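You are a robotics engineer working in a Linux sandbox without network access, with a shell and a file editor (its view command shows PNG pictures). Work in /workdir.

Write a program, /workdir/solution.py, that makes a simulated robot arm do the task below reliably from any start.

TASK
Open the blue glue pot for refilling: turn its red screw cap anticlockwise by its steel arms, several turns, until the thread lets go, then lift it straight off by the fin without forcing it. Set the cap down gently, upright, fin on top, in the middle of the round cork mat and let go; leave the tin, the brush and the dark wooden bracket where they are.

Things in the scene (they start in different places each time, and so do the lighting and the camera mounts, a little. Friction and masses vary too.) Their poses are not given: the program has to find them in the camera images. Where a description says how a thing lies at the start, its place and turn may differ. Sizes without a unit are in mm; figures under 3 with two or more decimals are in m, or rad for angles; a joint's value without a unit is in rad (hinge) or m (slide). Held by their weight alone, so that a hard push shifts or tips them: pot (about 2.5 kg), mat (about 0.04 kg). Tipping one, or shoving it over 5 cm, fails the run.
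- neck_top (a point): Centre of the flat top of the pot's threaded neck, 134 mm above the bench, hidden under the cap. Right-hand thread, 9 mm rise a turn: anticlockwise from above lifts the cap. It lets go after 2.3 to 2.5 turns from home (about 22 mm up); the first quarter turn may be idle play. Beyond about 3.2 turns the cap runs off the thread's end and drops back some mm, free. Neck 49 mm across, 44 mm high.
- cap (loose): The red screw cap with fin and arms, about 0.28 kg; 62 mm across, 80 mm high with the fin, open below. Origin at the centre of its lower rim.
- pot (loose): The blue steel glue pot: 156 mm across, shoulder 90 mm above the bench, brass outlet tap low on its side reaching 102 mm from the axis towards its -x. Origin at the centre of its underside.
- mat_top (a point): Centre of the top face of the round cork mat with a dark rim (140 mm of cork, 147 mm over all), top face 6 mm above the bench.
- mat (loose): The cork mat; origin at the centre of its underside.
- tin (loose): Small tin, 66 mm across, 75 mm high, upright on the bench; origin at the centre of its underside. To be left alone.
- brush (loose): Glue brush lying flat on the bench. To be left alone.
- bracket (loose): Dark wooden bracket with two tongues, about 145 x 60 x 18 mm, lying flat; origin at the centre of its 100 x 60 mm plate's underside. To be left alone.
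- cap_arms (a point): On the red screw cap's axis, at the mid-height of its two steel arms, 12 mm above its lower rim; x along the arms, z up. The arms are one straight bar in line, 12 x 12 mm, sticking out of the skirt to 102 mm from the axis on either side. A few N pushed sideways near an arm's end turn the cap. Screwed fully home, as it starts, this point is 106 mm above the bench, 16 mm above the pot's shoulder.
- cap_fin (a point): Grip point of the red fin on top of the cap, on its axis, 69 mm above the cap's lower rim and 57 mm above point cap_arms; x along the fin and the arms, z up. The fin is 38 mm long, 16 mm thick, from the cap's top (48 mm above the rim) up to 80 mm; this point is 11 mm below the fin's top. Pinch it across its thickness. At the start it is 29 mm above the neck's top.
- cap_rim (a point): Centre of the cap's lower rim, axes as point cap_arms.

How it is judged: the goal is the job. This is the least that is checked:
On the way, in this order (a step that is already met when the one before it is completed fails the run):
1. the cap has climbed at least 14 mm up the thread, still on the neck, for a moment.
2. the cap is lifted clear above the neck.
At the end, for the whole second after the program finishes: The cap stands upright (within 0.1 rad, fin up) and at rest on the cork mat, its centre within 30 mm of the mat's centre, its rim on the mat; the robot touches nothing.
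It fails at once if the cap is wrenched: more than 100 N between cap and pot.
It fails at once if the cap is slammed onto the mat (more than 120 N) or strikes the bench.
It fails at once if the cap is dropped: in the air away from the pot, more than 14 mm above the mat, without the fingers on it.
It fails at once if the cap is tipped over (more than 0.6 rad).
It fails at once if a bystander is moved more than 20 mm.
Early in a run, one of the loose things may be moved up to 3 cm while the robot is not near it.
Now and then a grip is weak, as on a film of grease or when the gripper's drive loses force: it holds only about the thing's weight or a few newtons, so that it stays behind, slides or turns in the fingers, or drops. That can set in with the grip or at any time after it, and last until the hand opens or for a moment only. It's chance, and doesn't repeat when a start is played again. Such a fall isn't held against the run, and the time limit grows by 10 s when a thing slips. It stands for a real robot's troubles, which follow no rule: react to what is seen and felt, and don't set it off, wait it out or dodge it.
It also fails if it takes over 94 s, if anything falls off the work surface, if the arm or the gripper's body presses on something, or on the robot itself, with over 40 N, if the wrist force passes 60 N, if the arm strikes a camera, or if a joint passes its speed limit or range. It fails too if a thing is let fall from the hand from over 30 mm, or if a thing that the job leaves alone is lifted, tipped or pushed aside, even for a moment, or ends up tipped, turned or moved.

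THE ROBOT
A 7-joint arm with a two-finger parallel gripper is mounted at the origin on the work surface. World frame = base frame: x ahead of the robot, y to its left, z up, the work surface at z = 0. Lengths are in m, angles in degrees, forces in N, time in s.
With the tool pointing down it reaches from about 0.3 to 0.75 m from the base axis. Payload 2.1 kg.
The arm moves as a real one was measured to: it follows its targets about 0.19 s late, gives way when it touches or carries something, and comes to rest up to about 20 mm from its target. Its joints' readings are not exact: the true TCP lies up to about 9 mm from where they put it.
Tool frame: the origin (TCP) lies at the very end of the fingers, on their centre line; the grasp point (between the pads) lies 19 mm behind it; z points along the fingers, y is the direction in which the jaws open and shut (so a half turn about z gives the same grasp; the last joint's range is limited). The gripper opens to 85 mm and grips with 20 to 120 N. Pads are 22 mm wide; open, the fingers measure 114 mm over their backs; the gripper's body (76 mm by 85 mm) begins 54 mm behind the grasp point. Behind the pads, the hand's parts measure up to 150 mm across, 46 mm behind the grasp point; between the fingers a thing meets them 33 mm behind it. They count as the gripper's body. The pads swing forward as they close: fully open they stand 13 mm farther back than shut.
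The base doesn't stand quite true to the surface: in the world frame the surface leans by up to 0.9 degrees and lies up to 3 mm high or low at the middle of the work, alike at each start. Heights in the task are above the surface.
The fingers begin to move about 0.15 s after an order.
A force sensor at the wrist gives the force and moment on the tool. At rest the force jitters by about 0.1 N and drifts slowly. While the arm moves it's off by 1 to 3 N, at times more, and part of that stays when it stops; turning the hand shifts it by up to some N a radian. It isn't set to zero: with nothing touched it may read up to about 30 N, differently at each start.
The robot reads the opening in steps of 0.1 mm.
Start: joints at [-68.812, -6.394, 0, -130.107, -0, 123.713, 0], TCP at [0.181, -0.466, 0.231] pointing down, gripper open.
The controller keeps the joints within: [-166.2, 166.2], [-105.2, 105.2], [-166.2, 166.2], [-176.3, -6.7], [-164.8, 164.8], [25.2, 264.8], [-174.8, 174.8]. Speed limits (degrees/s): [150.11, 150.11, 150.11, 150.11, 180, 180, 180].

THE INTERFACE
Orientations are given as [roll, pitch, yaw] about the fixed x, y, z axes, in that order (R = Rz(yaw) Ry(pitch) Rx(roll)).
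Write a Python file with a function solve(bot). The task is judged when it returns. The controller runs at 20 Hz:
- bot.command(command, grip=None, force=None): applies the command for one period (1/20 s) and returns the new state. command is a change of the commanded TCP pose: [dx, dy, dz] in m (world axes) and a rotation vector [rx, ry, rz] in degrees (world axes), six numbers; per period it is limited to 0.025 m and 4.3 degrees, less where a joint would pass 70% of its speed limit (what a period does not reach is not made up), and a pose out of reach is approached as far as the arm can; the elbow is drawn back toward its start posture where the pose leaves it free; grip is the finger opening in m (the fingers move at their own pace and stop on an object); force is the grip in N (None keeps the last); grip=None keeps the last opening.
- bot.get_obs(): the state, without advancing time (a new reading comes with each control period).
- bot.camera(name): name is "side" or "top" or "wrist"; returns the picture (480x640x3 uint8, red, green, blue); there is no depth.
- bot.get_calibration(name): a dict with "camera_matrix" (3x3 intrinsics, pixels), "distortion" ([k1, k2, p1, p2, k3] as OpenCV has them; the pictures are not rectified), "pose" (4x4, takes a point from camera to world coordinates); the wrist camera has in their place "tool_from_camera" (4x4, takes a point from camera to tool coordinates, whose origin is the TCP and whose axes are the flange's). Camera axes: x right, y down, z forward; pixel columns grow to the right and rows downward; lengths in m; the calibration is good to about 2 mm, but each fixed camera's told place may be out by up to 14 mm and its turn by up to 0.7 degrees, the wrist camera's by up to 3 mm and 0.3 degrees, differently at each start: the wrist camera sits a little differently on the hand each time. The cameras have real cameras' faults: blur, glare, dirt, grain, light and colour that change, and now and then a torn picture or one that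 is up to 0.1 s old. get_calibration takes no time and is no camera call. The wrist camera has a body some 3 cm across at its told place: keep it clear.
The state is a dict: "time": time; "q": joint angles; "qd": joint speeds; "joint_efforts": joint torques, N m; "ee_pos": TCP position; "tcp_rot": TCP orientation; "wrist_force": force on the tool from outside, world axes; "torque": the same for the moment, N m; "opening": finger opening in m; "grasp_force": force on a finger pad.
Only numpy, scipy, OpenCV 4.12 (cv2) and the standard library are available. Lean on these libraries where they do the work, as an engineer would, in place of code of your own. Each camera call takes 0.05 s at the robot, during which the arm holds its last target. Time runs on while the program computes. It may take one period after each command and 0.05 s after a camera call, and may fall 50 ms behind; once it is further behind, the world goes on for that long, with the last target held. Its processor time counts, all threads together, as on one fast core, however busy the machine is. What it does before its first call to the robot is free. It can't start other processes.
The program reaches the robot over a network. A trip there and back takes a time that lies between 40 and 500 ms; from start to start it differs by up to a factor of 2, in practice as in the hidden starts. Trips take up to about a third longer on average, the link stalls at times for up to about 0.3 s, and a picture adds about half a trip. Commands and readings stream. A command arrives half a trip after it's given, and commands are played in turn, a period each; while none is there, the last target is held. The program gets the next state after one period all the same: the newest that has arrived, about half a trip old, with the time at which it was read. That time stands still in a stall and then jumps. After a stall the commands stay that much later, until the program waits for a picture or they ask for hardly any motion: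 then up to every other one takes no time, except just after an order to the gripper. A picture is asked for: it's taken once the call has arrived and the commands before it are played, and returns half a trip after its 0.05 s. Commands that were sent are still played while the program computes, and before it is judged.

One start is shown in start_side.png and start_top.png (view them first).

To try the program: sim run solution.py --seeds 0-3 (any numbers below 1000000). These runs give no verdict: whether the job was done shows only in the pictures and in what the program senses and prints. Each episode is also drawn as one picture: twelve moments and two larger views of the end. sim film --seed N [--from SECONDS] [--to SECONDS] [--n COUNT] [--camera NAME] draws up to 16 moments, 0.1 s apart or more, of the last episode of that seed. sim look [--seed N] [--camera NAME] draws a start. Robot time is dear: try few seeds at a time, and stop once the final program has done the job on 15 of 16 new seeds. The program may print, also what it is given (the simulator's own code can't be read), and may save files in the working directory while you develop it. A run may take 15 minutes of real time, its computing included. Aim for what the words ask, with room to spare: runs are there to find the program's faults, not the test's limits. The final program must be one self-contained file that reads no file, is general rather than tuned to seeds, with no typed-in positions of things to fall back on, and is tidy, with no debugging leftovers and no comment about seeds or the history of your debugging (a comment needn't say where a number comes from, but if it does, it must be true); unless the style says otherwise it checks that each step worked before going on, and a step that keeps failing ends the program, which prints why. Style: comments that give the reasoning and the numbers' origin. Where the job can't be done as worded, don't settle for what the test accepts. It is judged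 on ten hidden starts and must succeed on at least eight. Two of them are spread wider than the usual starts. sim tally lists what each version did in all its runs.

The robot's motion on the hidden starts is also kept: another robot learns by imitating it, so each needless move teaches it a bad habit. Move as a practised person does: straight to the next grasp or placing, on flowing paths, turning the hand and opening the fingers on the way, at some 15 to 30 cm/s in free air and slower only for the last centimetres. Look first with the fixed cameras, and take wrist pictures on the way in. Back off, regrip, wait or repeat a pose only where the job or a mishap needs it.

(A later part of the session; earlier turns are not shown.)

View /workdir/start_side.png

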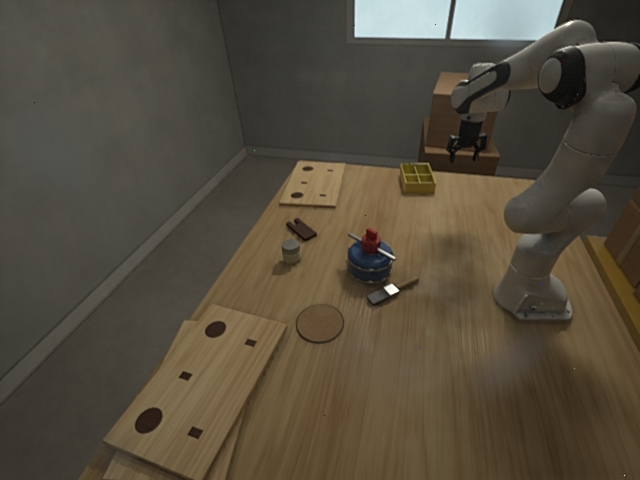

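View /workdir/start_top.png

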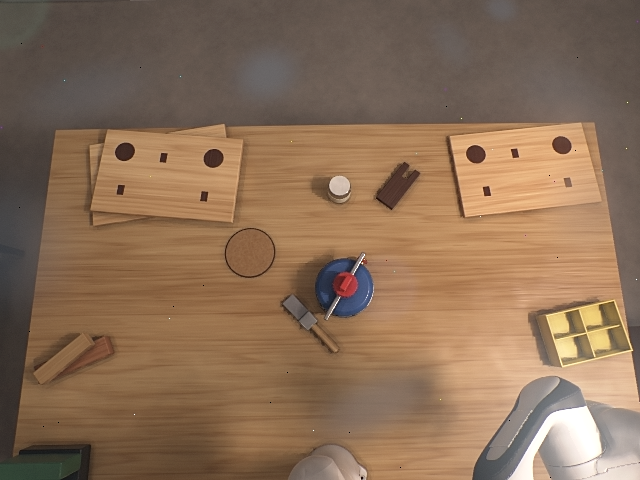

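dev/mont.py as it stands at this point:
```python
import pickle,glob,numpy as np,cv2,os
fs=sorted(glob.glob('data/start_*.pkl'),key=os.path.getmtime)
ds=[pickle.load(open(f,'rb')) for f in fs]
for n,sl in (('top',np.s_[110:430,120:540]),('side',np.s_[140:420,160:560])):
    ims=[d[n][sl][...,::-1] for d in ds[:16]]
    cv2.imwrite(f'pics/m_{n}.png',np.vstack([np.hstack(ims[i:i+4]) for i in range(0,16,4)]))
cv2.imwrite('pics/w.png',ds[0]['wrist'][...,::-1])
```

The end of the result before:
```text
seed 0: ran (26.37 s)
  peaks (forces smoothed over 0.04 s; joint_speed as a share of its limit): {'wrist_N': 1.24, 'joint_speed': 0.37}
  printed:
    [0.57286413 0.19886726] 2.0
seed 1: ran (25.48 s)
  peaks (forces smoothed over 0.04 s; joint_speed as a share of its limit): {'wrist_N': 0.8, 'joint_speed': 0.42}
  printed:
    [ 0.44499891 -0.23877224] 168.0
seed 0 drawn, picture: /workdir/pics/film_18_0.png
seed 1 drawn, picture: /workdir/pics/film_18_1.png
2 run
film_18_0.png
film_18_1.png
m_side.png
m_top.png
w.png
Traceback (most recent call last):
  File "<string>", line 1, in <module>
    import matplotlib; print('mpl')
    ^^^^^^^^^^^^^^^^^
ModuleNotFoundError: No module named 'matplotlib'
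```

```bash
cd /workdir; cat > dev/plot.py <<'E'
import numpy as np, cv2
COL=[(0,0,220),(0,150,0),(220,0,0),(0,0,0),(200,0,200),(0,160,200),(150,150,0)]
def plot(path,panels,W=1500,H=220):
    out=[]
    for title,t,Y in panels:
        Y=np.array(Y,float).reshape(len(t),-1); t=np.array(t); im=np.full((H,W,3),255,np.uint8)
        lo,hi=np.nanmin(Y),np.nanmax(Y); hi+=1e-9
        X=lambda x:(60+(x-t[0])/(t[-1]-t[0])*(W-70)); y=lambda v:(H-15-(v-lo)/(hi-lo)*(H-30))
        st=10**np.floor(np.log10((hi-lo)/2.5)); st*= 5 if (hi-lo)/st>20 else 2 if (hi-lo)/st>9 else 1
        for g in np.arange(np.ceil(lo/st)*st,hi,st):
            cv2.line(im,(60,int(y(g))),(W,int(y(g))),(220,220,220)); cv2.putText(im,'%.4g'%(g if abs(g)>1e-9 else 0),(2,int(y(g))+4),0,.4,(0,0,0))
        for g in np.arange(np.ceil(t[0]),t[-1]):
            cv2.line(im,(int(X(g)),0),(int(X(g)),H),(230,230,230)); cv2.putText(im,'%d'%g,(int(X(g)),H-2),0,.35,(0,0,0))
        for k in range(Y.shape[1]): cv2.polylines(im,[np.c_[X(t),y(Y[:,k])].astype(np.int32)],False,COL[k],1,cv2.LINE_AA)
        cv2.putText(im,title,(70,14),0,.5,(0,0,0)); out.append(im)
    cv2.imwrite(path,np.vstack(out))
E
cat > dev/a1.py <<'E'
import pickle,glob,sys; sys.path.insert(0,'dev')
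from plot import *
P=[];ims=[]
for f in sorted(glob.glob('data/exp1*')):
    d=pickle.load(open(f,'rb')); L=d['log']
    c=np.array([l[0] for l in L]); e=np.array([l[2]['ee_pos'] for l in L]); t=np.array([l[2]['time'] for l in L]); k=np.arange(len(L))*.05
    best=min(range(10),key=lambda s:np.std((e[150:300]-c[150-s:300-s])[:,:2],0).sum()); print(f,best)
    cs=np.vstack([np.repeat(c[:1],best,0),c[:-best]])
    r=np.array([l[2]['tcp_rot'] for l in L]); y=np.array([l[1] for l in L]); y=np.r_[np.repeat(y[:1],best),y[:-best]]
    P+=[('err mm',k,(e-cs)*1e3),('rot err',k,np.c_[r[:,0]%360-180,r[:,1],r[:,2]-y]),('F',k,[l[2]['wrist_force']-L[0][2]['wrist_force'] for l in L])]
    for n,im,o0,o1,i in d['pics']: print(n,i,o0['time'],o1['time'],L[min(i,len(L)-1)][2]['time'],o1['ee_pos'].round(4),o1['opening'])
    print(np.diff(t)[:80].round(3))
    ims.append([p[1][...,::-1] for p in d['pics']])
plot('pics/p.png',P)
w=[ims[0][i] for i in (0,1,3,4,6,7)]+[ims[1][i] for i in (1,3,7)]
cv2.imwrite('pics/w.png',np.vstack([np.hstack(w[i:i+3]) for i in (0,3,6)]))
E
python3 dev/a1.py
```

View /workdir/pics/p.png

View /workdir/pics/w.png

```text
data/exp1_318454.pkl 6
wrist 50 2.6 2.7333 2.775 [ 0.4447 -0.2395  0.2932] 0.0
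wrist 70 3.725 3.8667 4.0333 [ 0.4456 -0.2385  0.2937] 0.0
side 70 3.8667 3.975 4.0333 [ 0.4457 -0.2384  0.2937] 0.0
wrist 110 5.9833 6.1083 6.1583 [ 0.4447 -0.237   0.2263] 0.0
wrist 150 8.1167 8.25 8.3 [ 0.536  -0.2382  0.223 ] 0.0
wrist 370 19.2417 19.4 19.45 [ 0.5327 -0.2642  0.2231] 0.0
wrist 420 21.9083 22.0333 22.075 [ 0.4501 -0.2383  0.2343] 0.049996
wrist 460 24.0333 24.1667 24.0333 [ 0.4442 -0.236   0.1866] 0.049996
[0.05  0.05  0.05  0.042 0.05  0.05  0.058 0.05  0.042 0.058 0.05  0.042
 0.05  0.05  0.05  0.05  0.05  0.05  0.05  0.05  0.058 0.05  0.042 0.05
 0.05  0.058 0.017 0.075 0.058 0.033 0.067 0.042 0.05  0.058 0.042 0.05
 0.05  0.05  0.058 0.033 0.058 0.058 0.042 0.05  0.05  0.05  0.05  0.058
 0.05  0.175 0.058 0.05  0.05  0.042 0.05  0.058 0.042 0.058 0.05  0.042
 0.058 0.05  0.05  0.042 0.058 0.042 0.058 0.042 0.05  0.308 0.042 0.05
 0.058 0.05  0.05  0.042 0.058 0.05  0.042 0.058]
data/exp1_346063.pkl 7
wrist 50 2.6333 2.8667 2.9167 [0.5537 0.1687 0.2889] 0.0
wrist 70 3.8583 4.0417 4.2583 [0.5568 0.1673 0.2889] 0.0
side 70 4.0417 4.2167 4.2583 [0.5569 0.1674 0.2889] 0.0
wrist 110 6.2083 6.3833 6.45 [0.5543 0.1664 0.2215] 0.0
wrist 150 8.3917 8.5667 8.6167 [0.6452 0.1676 0.2201] 0.0
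wrist 370 19.5667 19.8167 19.8583 [0.6418 0.1436 0.2213] 0.0
wrist 420 22.15 22.625 22.6833 [0.5569 0.1704 0.2311] 0.049996
wrist 460 24.6333 25.0333 24.6333 [0.5528 0.1685 0.1833] 0.049996
[0.058 0.025 0.075 0.042 0.05  0.058 0.033 0.067 0.042 0.05  0.033 0.067
 0.05  0.042 0.05  0.05  0.058 0.058 0.042 0.058 0.042 0.058 0.05  0.05
 0.042 0.058 0.05  0.05  0.05  0.033 0.067 0.042 0.05  0.058 0.05  0.05
 0.05  0.042 0.058 0.042 0.05  0.058 0.05  0.042 0.05  0.058 0.05  0.05
 0.042 0.283 0.05  0.05  0.033 0.058 0.05  0.058 0.05  0.05  0.05  0.042
 0.05  0.058 0.042 0.058 0.05  0.033 0.058 0.058 0.042 0.4   0.058 0.05
 0.042 0.058 0.042 0.058 0.05  0.05  0.05  0.042]
```

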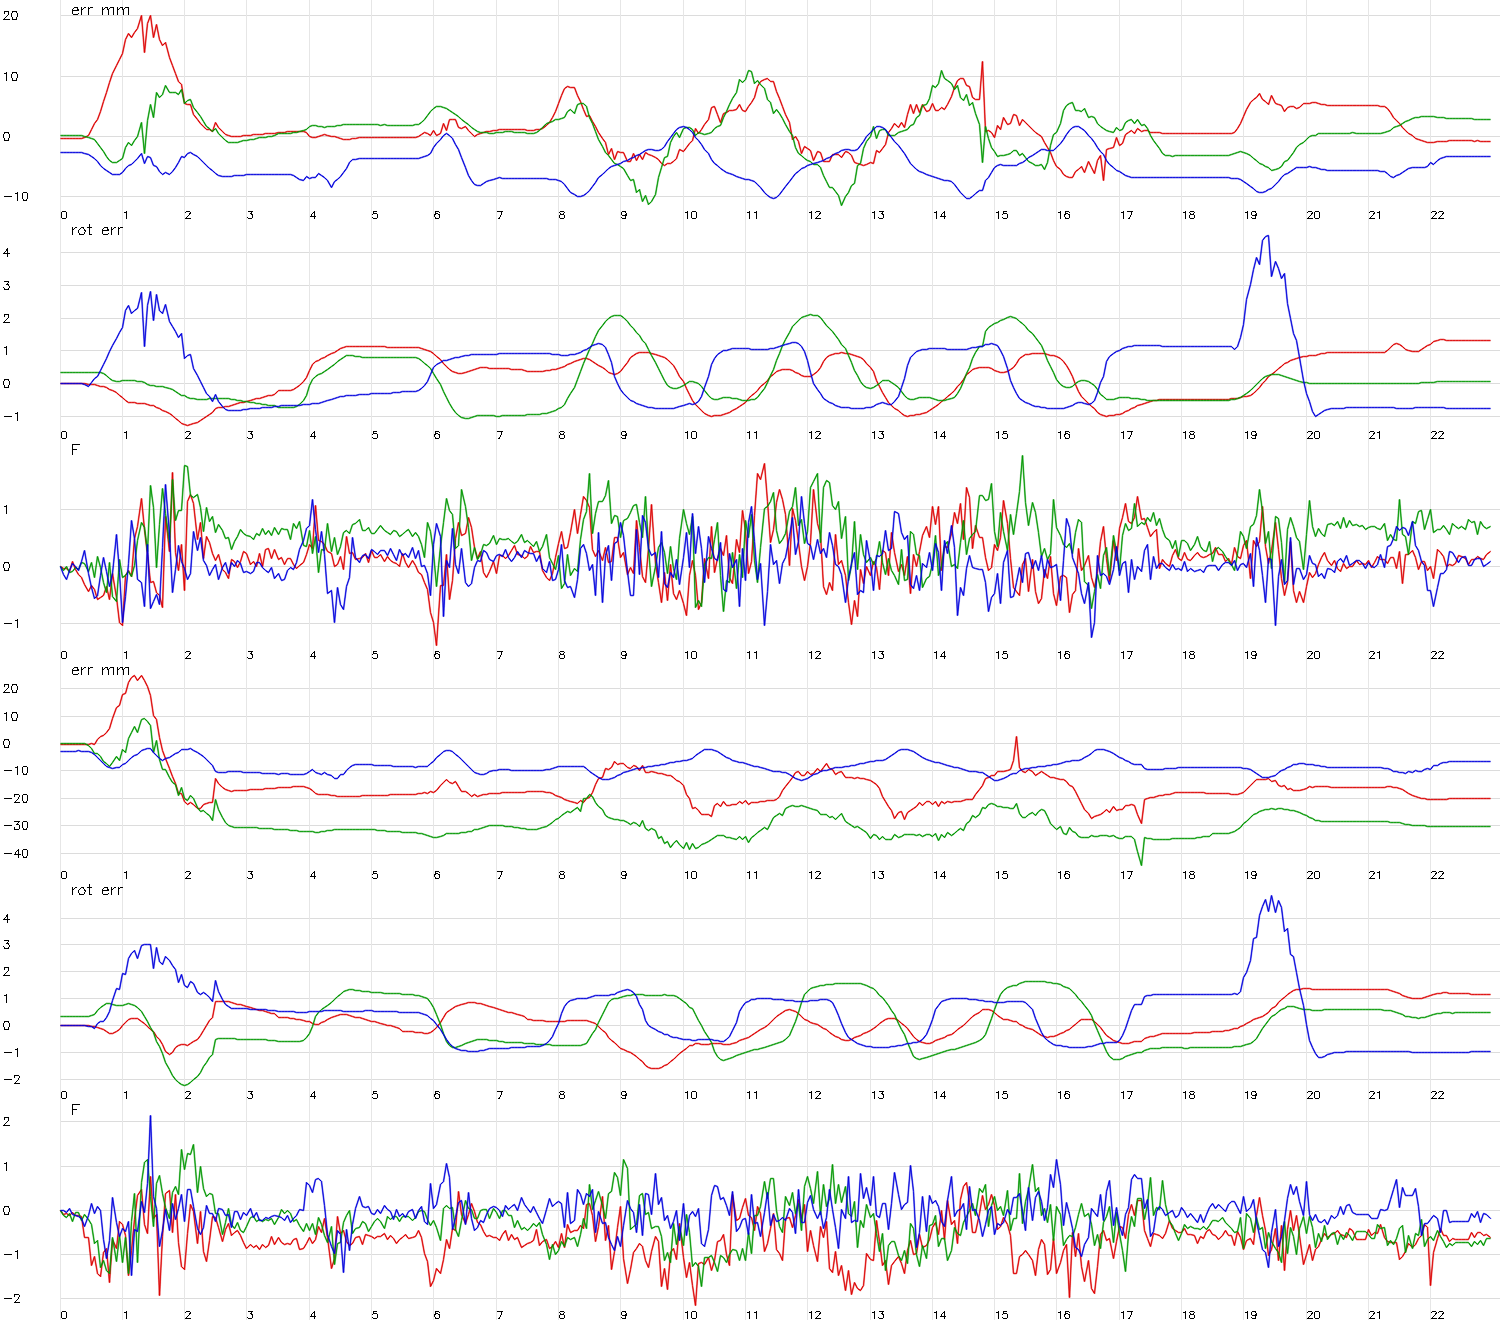

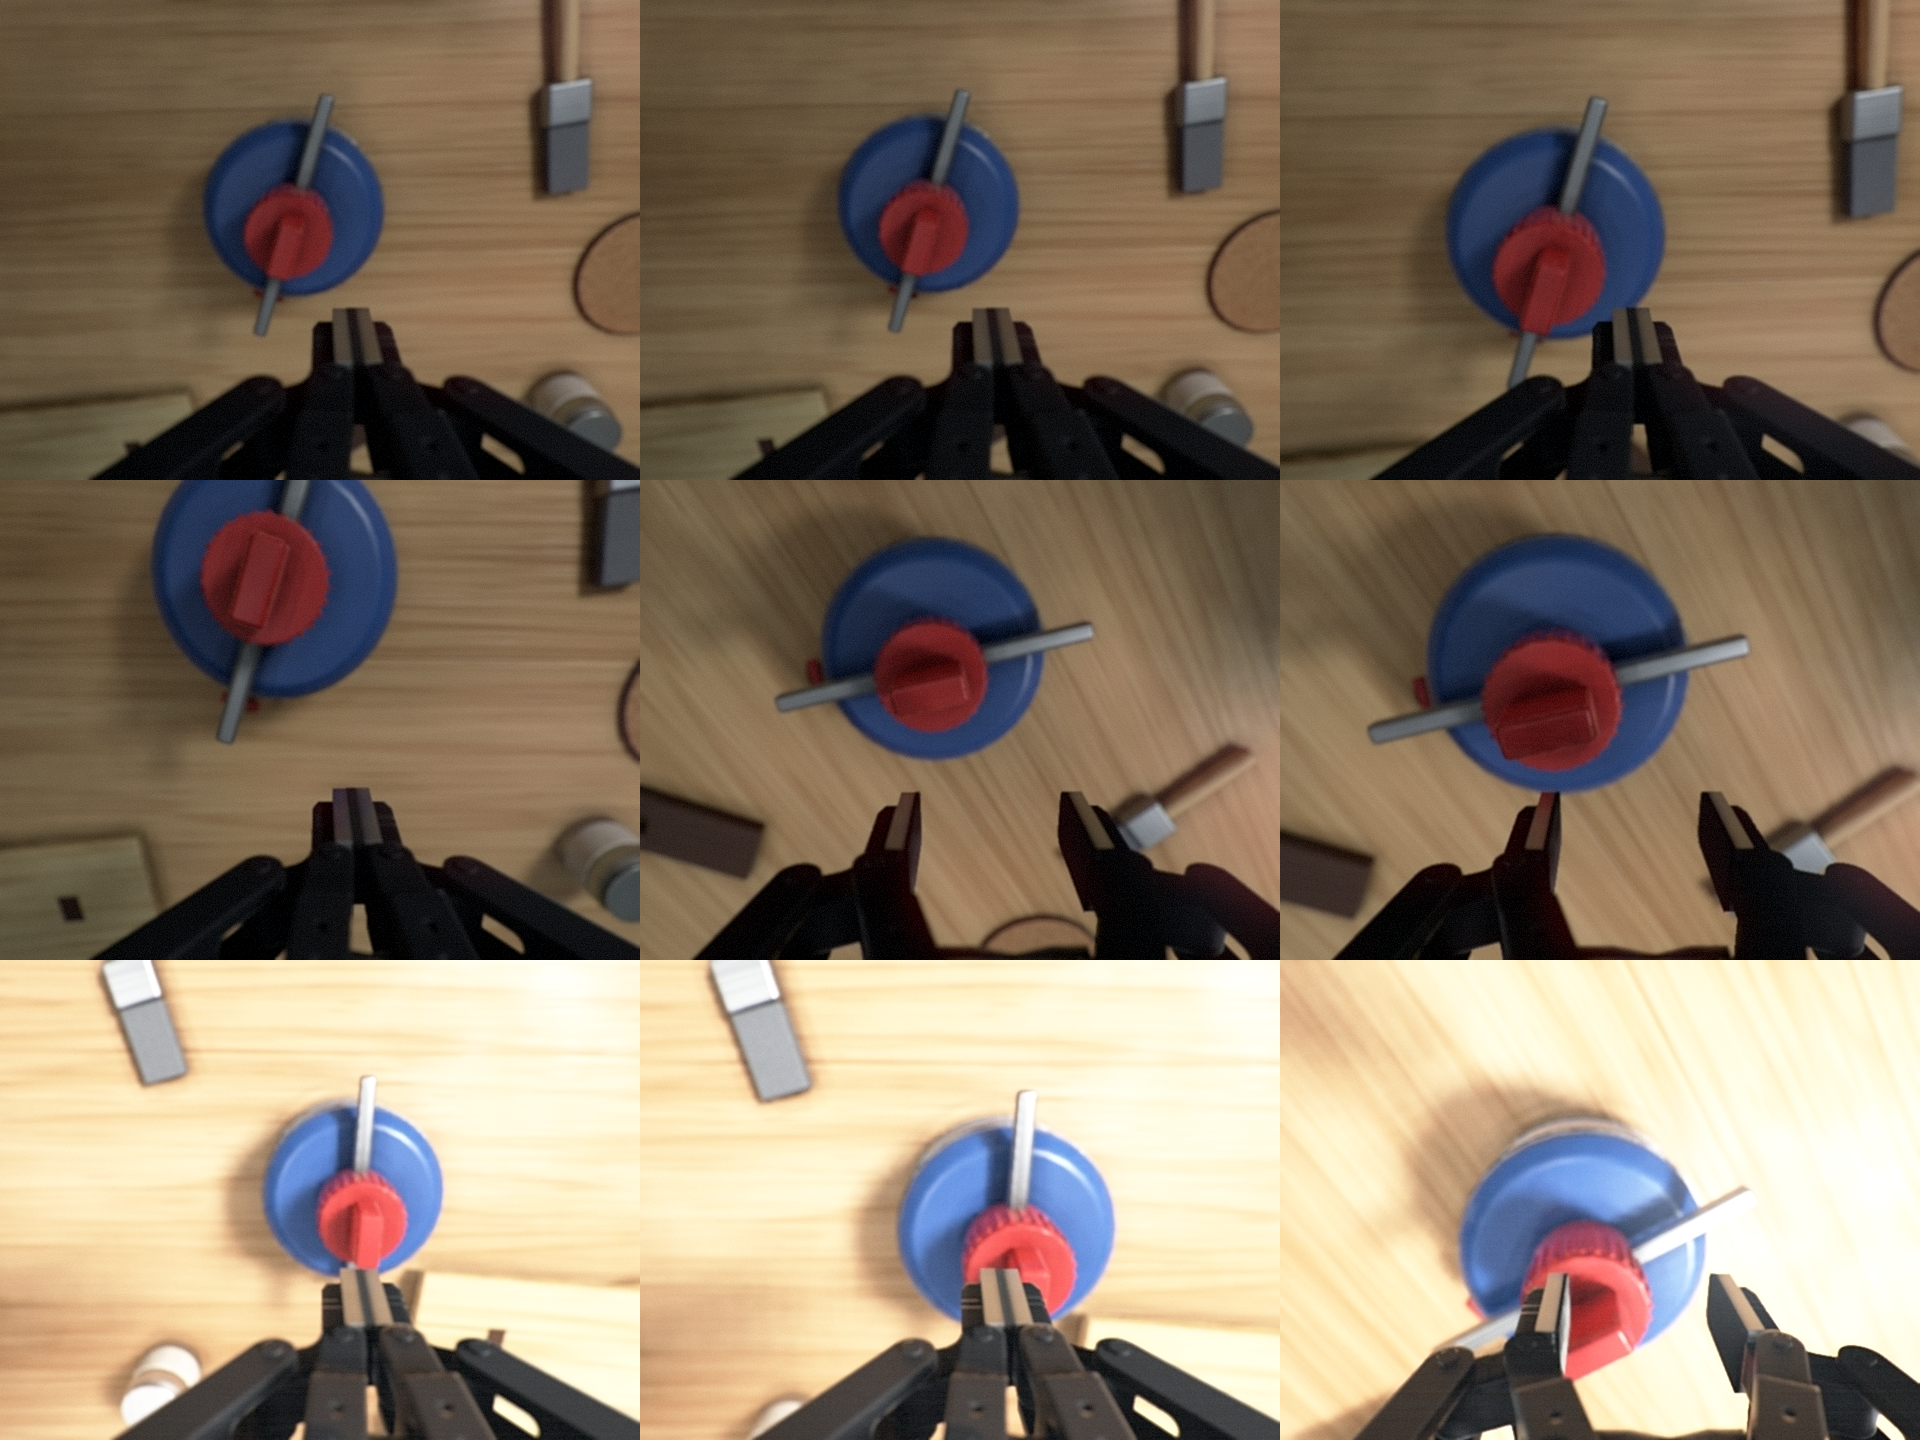

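```bash
cd /workdir; cat > dev/kin.py <<'E'
import numpy as np
from scipy.spatial.transform import Rotation as Rot
DH=[(0,.333,0),(0,0,-90),(0,.316,90),(.0825,0,90),(-.0825,.384,-90),(0,0,90),(.088,0,90)]
def fk(q,L=0.107):
    T=np.eye(4); Z=[];O=[]
    for (a,d,al),t in zip(DH,np.radians(q)):
        ca,sa=np.cos(np.radians(al)),np.sin(np.radians(al)); c,s=np.cos(t),np.sin(t)
        T=T@np.array([[c,-s,0,a],[s*ca,c*ca,-sa,-sa*d],[s*sa,c*sa,ca,ca*d],[0,0,0,1]]); Z.append(T[:3,2]);O.append(T[:3,3])
    p=T[:3,3]+L*T[:3,2]; Z=np.array(Z)
    return p,T[:3,:3],np.vstack([np.cross(Z,p-np.array(O)).T,Z.T])
E
cat > dev/a2.py <<'E'
import pickle,glob,sys; sys.path.insert(0,'dev')
from plot import *; from kin import *
np.set_printoptions(precision=4,suppress=True,linewidth=150)
P=[]
for f in sorted(glob.glob('data/exp1*')):
    d=pickle.load(open(f,'rb')); L=d['log']
    for i in (0,100,200,440):
        o=L[i][2]; p,R,J=fk(o['q'],0); print(o['q'],R.T@(o['ee_pos']-p),Rot.from_matrix(R.T@Rot.from_euler('xyz',o['tcp_rot'],degrees=True).as_matrix()).as_rotvec(degrees=True))
    off=R.T@(o['ee_pos']-p)
    # replay limited commands
    c=np.array([l[0] for l in L]); dc=np.diff(np.vstack([[0.181,-0.466,0.231],c]),axis=0); n=np.linalg.norm(dc,axis=1,keepdims=True)
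    c=np.array([0.181,-0.466,0.231])+np.cumsum(dc*np.minimum(1,.025/(n+1e-12)),0)
    y=np.array([l[1] for l in L]); t=np.array([l[2]['time'] for l in L]); q=np.array([l[2]['q'] for l in L])
    q0=np.array([-68.812,-6.394,0,-130.107,0,123.713,0]); qc=q0.copy(); QC=[]
    for ci,yi in zip(c,y):
        Rd=Rot.from_euler('xyz',[180,0,yi],degrees=True).as_matrix()
        for it in range(4):
            p,R,J=fk(qc,off[2]); e=np.r_[ci-p,Rot.from_matrix(Rd@R.T).as_rotvec()]
            Jp=np.linalg.pinv(J); qc=qc+np.degrees(Jp@e)+(0.05*(np.eye(7)-Jp@J)@(q0-qc) if it==0 else 0)
        QC.append(qc)
    QC=np.array(QC); k=np.arange(len(L))*.05
    s=6 if '3184' in f else 7
    QS=np.vstack([np.repeat(QC[:1],s,0),QC[:-s]])
    P+=[('q err',k,np.clip(q-QS,-3,3)),('qd',k,np.clip(np.gradient(QS,axis=0)*20,-40,40)),('q3,5',k,np.c_[q[:,[2,4]],QS[:,[2,4]]])]
plot('pics/p.png',P,H=260)
E
python3 dev/a2.py
```

View /workdir/pics/p.png

```text
[ -68.8114   -6.0081    0.0019 -130.0681   -0.0004  123.7166   -0.0017] [ 0.     -0.      0.2804] [0. 0. 0.]
[ -34.111    -4.5359    5.7137 -128.4642    1.2559  122.7065  -28.7852] [ 0.     -0.      0.2804] [0. 0. 0.]
[ -30.616   -11.1508   -7.4235 -135.1571   -1.6302  124.1082  -36.3227] [ 0.     -0.      0.2804] [ 0.  0. -0.]
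[ -27.15     -2.1101   -0.7971 -131.3186   -0.0146  128.0012  -87.1953] [ 0.     -0.      0.2804] [-0.  0. -0.]
[ -68.8105   -6.0086    0.0009 -130.0677    0.0008  123.7172    0.0013] [ 0.     -0.      0.2804] [ 0.  0. -0.]
[   3.9403    8.1986   13.1848 -113.4872   -1.5735  120.3192   17.2821] [-0.     -0.      0.2804] [ 0. -0.  0.]
[  16.052    -6.0347   -2.5212 -130.6319   -1.1282  123.5004   14.6851] [-0.     -0.      0.2804] [ 0. -0.  0.]
[  13.9786    9.9315    2.8889 -116.1347    0.1043  125.0113  -42.2281] [ 0.     -0.      0.2804] [0. 0. 0.]
```

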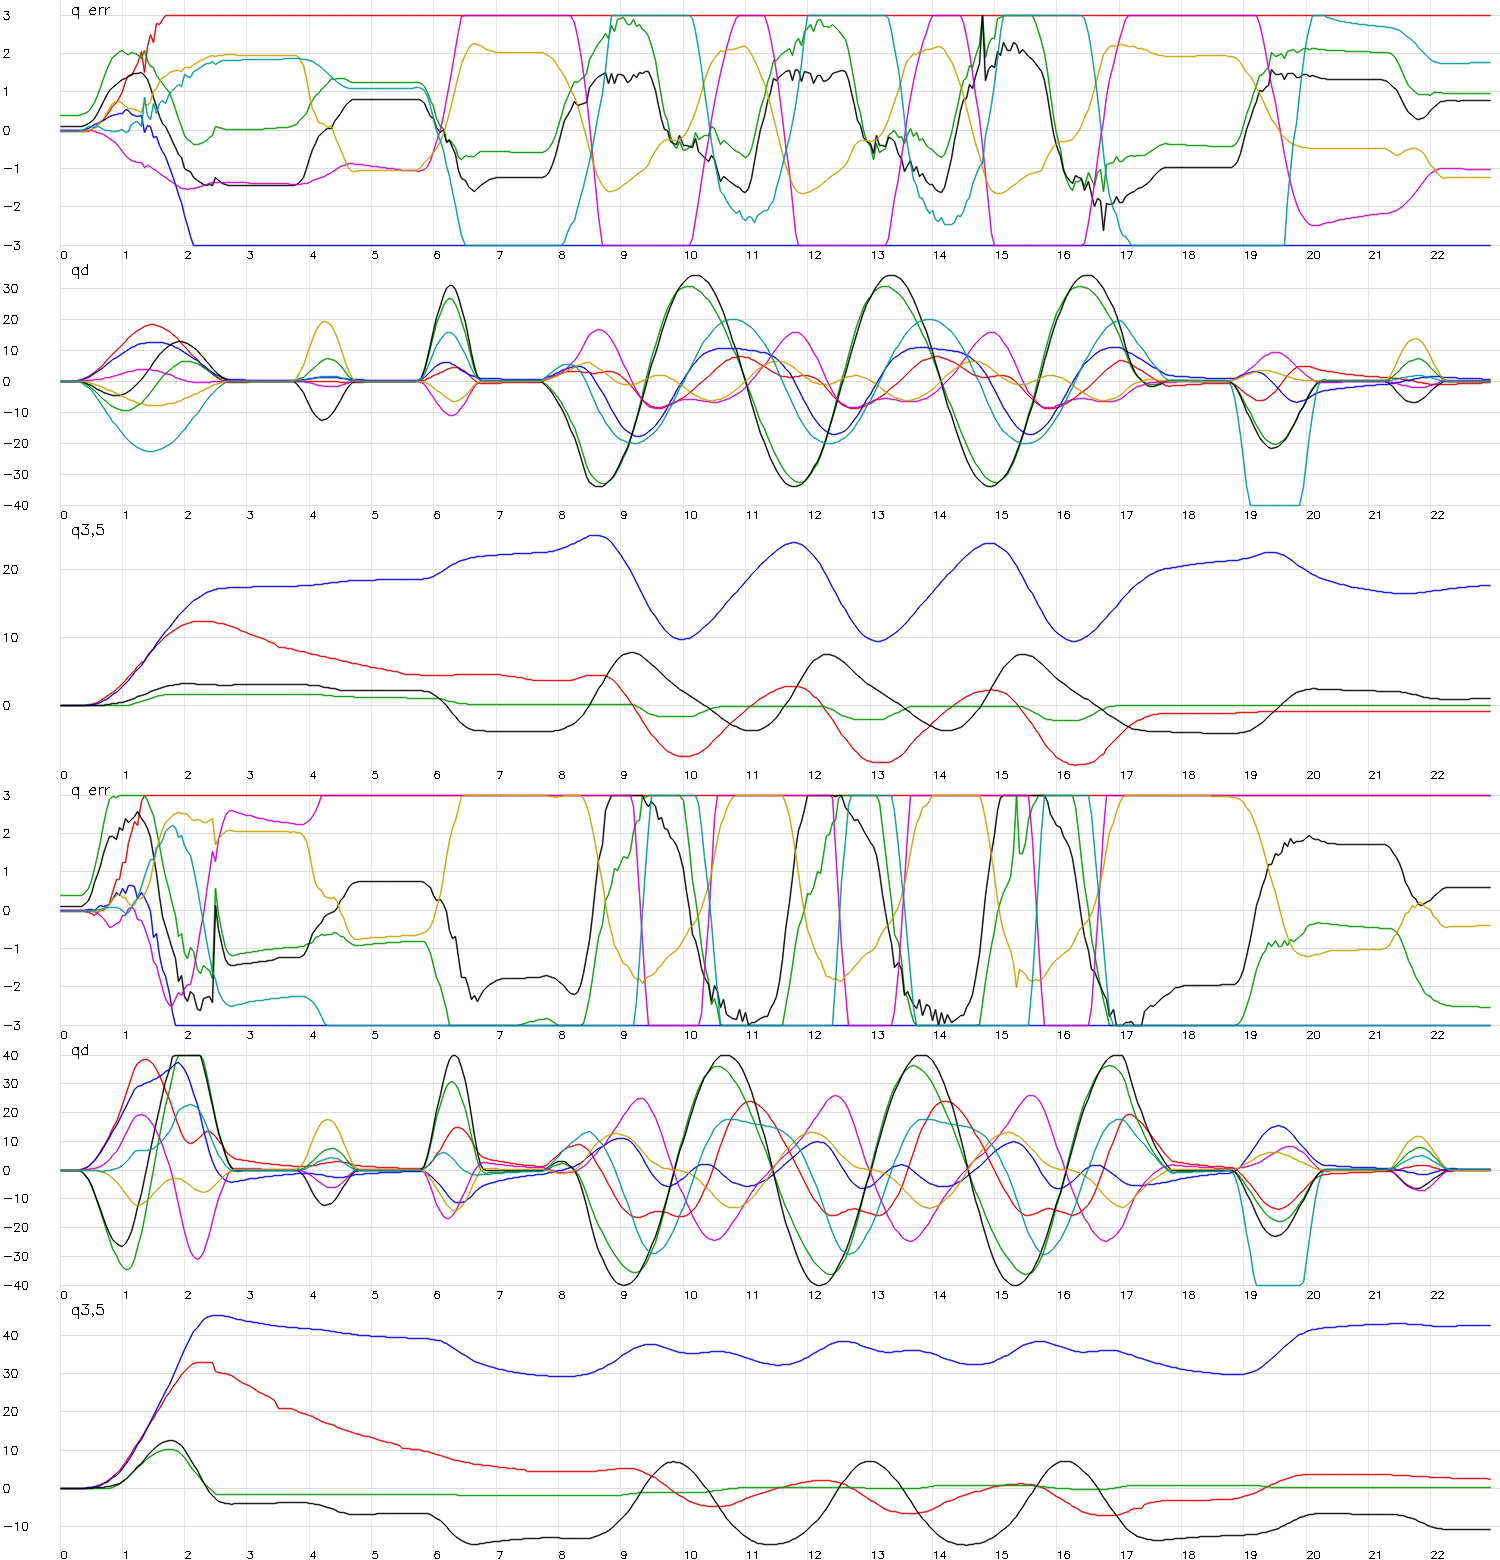

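```bash
cd /workdir; cat > dev/a3.py <<'E'
import pickle,glob,sys; sys.path.insert(0,'dev')
from plot import *; from kin import *
from scipy.optimize import least_squares
np.set_printoptions(precision=3,suppress=True,linewidth=150)
D=[]
for f in sorted(glob.glob('data/exp1*')):
    d=pickle.load(open(f,'rb')); L=d['log']
    c=np.array([l[0] for l in L]); dc=np.diff(np.vstack([[0.181,-0.466,0.231],c]),axis=0); n=np.linalg.norm(dc,axis=1,keepdims=True)
    c=np.array([0.181,-0.466,0.231])+np.cumsum(dc*np.minimum(1,.025/(n+1e-12)),0)
    y=np.radians([l[1] for l in L]); t=np.array([l[2]['time'] for l in L]); q=np.array([l[2]['q'] for l in L])
    X=np.c_[c,0*y,0*y,y]
    M=np.array([np.r_[l[2]['ee_pos'],np.radians([l[2]['tcp_rot'][0]%360-180,l[2]['tcp_rot'][1],l[2]['tcp_rot'][2]])] for l in L])
    for i in range(len(M)):
        r=(Rot.from_euler('xyz',L[i][2]['tcp_rot'],degrees=True)*Rot.from_euler('xyz',[np.pi,0,M[i,5]]).inv()).as_rotvec(); M[i,3:5]=r[:2]
    J=np.array([fk(x,.2804)[2] for x in q]); D.append((X,M,J,np.linalg.pinv(J),t))
def model(x,k):
    X,M,J,Jp,t=D[k]; w=np.radians(x[:7]); tau=x[7:14]; s=x[14+k]; i=np.arange(len(X))
    Xs=np.stack([np.interp(i-s,i,X[:,j]) for j in range(6)],1)
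    dq=np.einsum('nij,nj->ni',Jp,np.diff(np.vstack([Xs[:1],Xs]),axis=0))
    e=np.zeros(7); E=[]; a=1-np.exp(-.05/np.abs(tau))
    for d in dq:
        e=e-d; e=e-a*(e-np.clip(e,-w,w)); E.append(e)
    E=np.array(E); E[:,[1,3,5]]+=np.radians(x[16:19])*J[:,2,[1,3,5]]
    return M-Xs,np.einsum('nij,nj->ni',J,E)
def res(x):
    r=[]
    for k in range(2):
        a,b=model(x,k); r.append(((a-b)*[1e3,1e3,1e3,200,200,100])[60:290].ravel());r.append(((a-b)*[1e3,1e3,1e3,200,200,100])[365:].ravel())
    return np.concatenate(r)
x0=np.r_[np.full(7,.5),np.full(7,.12),3,4,0,0,0]
s=least_squares(res,x0,loss='soft_l1',diff_step=1e-3,x_scale=np.r_[np.full(7,.5),np.full(7,.1),1,1,1,1,1]); print(s.x,np.std(s.fun))
P=[]
for k in range(2):
    a,b=model(s.x,k); t=np.arange(len(a))*.05
    P+=[('resid mm',t,np.clip((a-b)[:,:3]*1e3,-12,12)),('rot',t,np.degrees(a-b)[:,3:]),('z',t,np.c_[a[:,2],b[:,2]]*1e3)]
plot('pics/p.png',P)
E
python3 dev/a3.py
```

View /workdir/pics/p.png

```text
[ 0.073  0.    -0.029  0.203  0.317  0.595  0.837  0.049  0.139  0.026  0.125  0.192  0.159  0.03   4.274  6.085 -1.429  0.608  1.41 ] 1.9370467542564977
```

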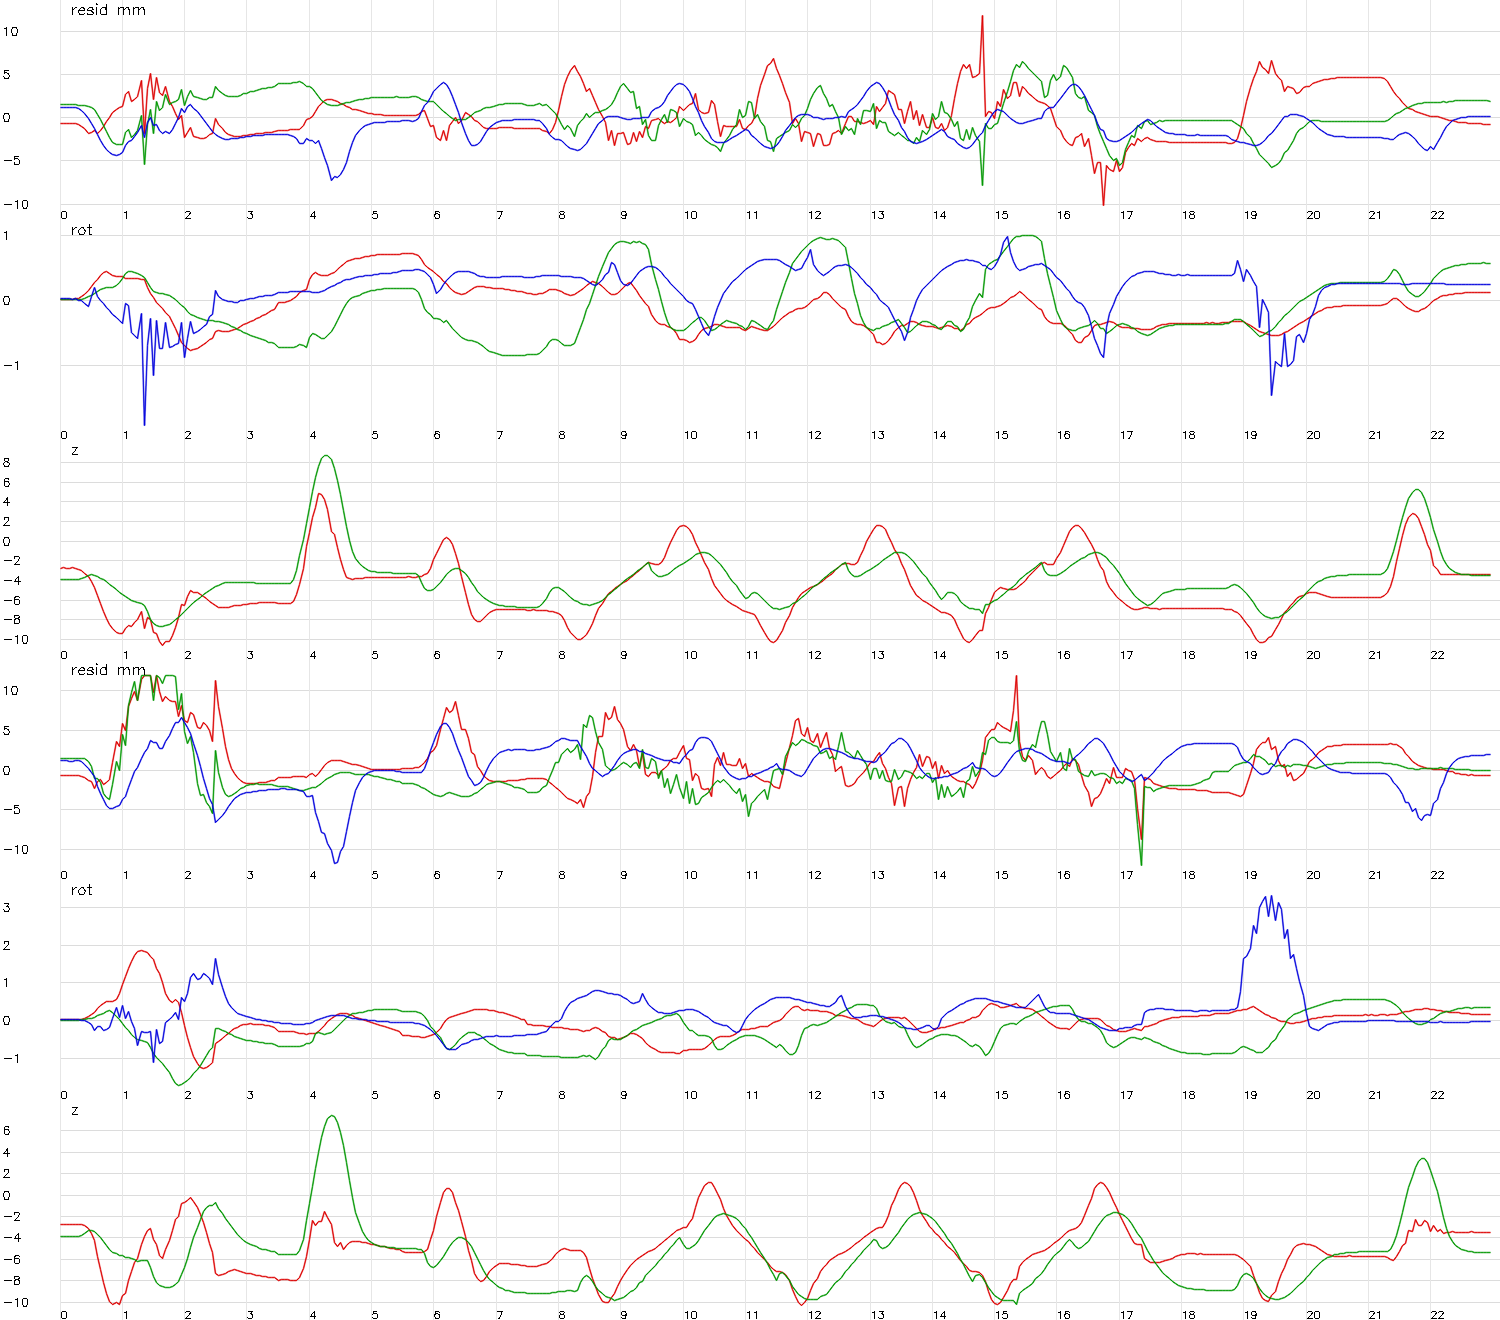

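```bash
cd /workdir; cat > dev/a4.py <<'E'
exec(open('dev/a3.py').read().split('def model')[0])
F=[];Y=[];sel=[]
for k,(X,M,J,Jp,t) in enumerate(D):
    i=np.arange(len(X)); s=(5.8,7.3)[k]
    Xs=np.stack([np.interp(i-s,i,X[:,j]) for j in range(3)],1)
    v=np.gradient(Xs,axis=0)*20; a=np.gradient(v,axis=0)*20
    az=np.arctan2(Xs[:,1],Xs[:,0]); B=Rot.from_euler('z',az[:,None]).inv()
    v=B.apply(v); a=B.apply(a); e=B.apply(M[:,:3]-Xs)
    F.append(np.c_[np.ones(len(X)),v,a]);Y.append(e*1e3); m=np.zeros(len(X),bool); m[60:290]=1;m[365:]=1; sel.append(m)
    r=np.linalg.norm(M[:,:2]-(X[200:263,:2].mean(0)),axis=1)[180:340]; print('radius',r.min(),r.max())
A=np.vstack([f[m] for f,m in zip(F,sel)]);b=np.vstack([f[m] for f,m in zip(Y,sel)])
C=np.linalg.lstsq(A,b,rcond=None)[0]; print(C.T, b.std(0),(b-A@C).std(0))
P=[]
for f,y in zip(F,Y):
    for j in range(3): P.append(('rtz'[j],np.arange(len(f))*.05,np.clip(np.c_[y[:,j],f@C[:,j]],-15,15)))
plot('pics/p.png',P,H=180)
E
python3 dev/a4.py
```

View /workdir/pics/p.png

```text
radius 0.08593559505140531 0.100886343818947
radius 0.08212429424714136 0.10113989236840686
[[  1.198 -21.415  -1.058  24.946  -2.456  -1.43   -4.247]
 [  0.096 -16.373  44.442 -10.052   1.85    6.184   0.68 ]
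 [ -5.005  24.735  -1.631  22.838   5.78   -3.138   1.999]] [3.13  3.951 2.531] [2.229 2.076 1.376]
```

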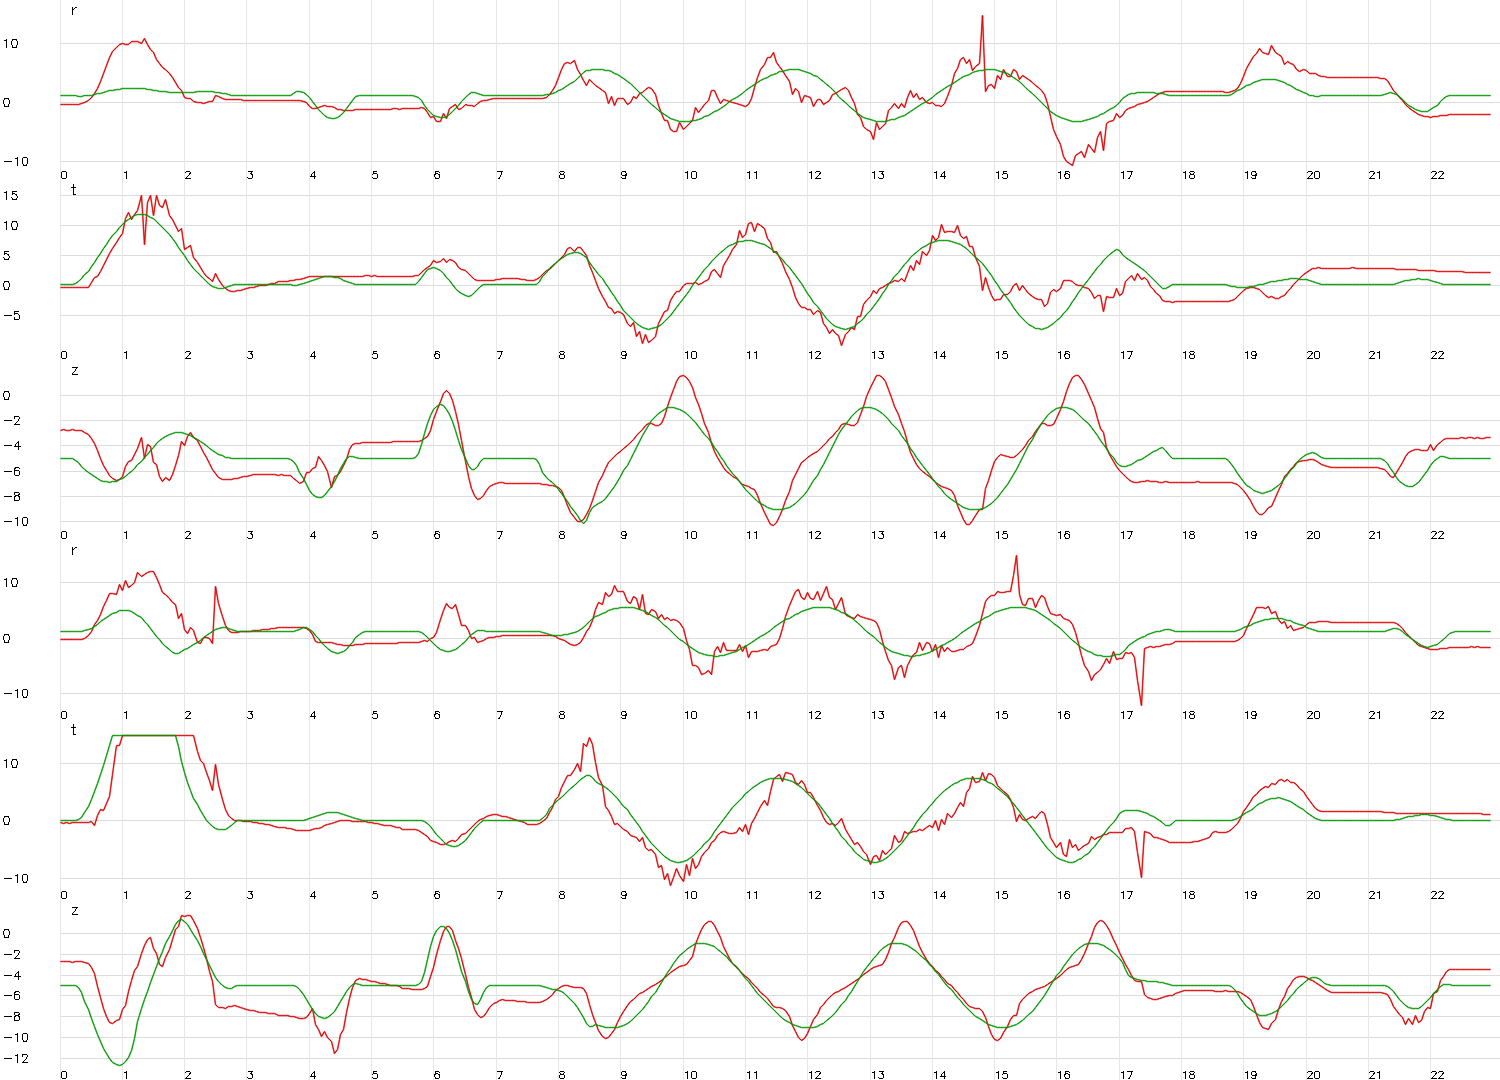

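```bash
cd /workdir; cat > dev/a5.py <<'E'
import pickle,glob,numpy as np,cv2
ims=[]
for f in sorted(glob.glob('data/exp1*')):
    d=pickle.load(open(f,'rb'))
    ims.append(np.hstack([cv2.resize(d['pics'][7][1][30:400,70:500,::-1],(860,740),interpolation=cv2.INTER_CUBIC),cv2.resize(d['pics'][2][1][180:365,230:445,::-1],(860,740),interpolation=cv2.INTER_CUBIC)]))
d=pickle.load(open('data/start_313440.pkl','rb')); e=pickle.load(open('data/start_352562.pkl','rb'))
cv2.imwrite('pics/w.png',np.vstack(ims))
E
python3 dev/a5.py
```

View /workdir/pics/w.png

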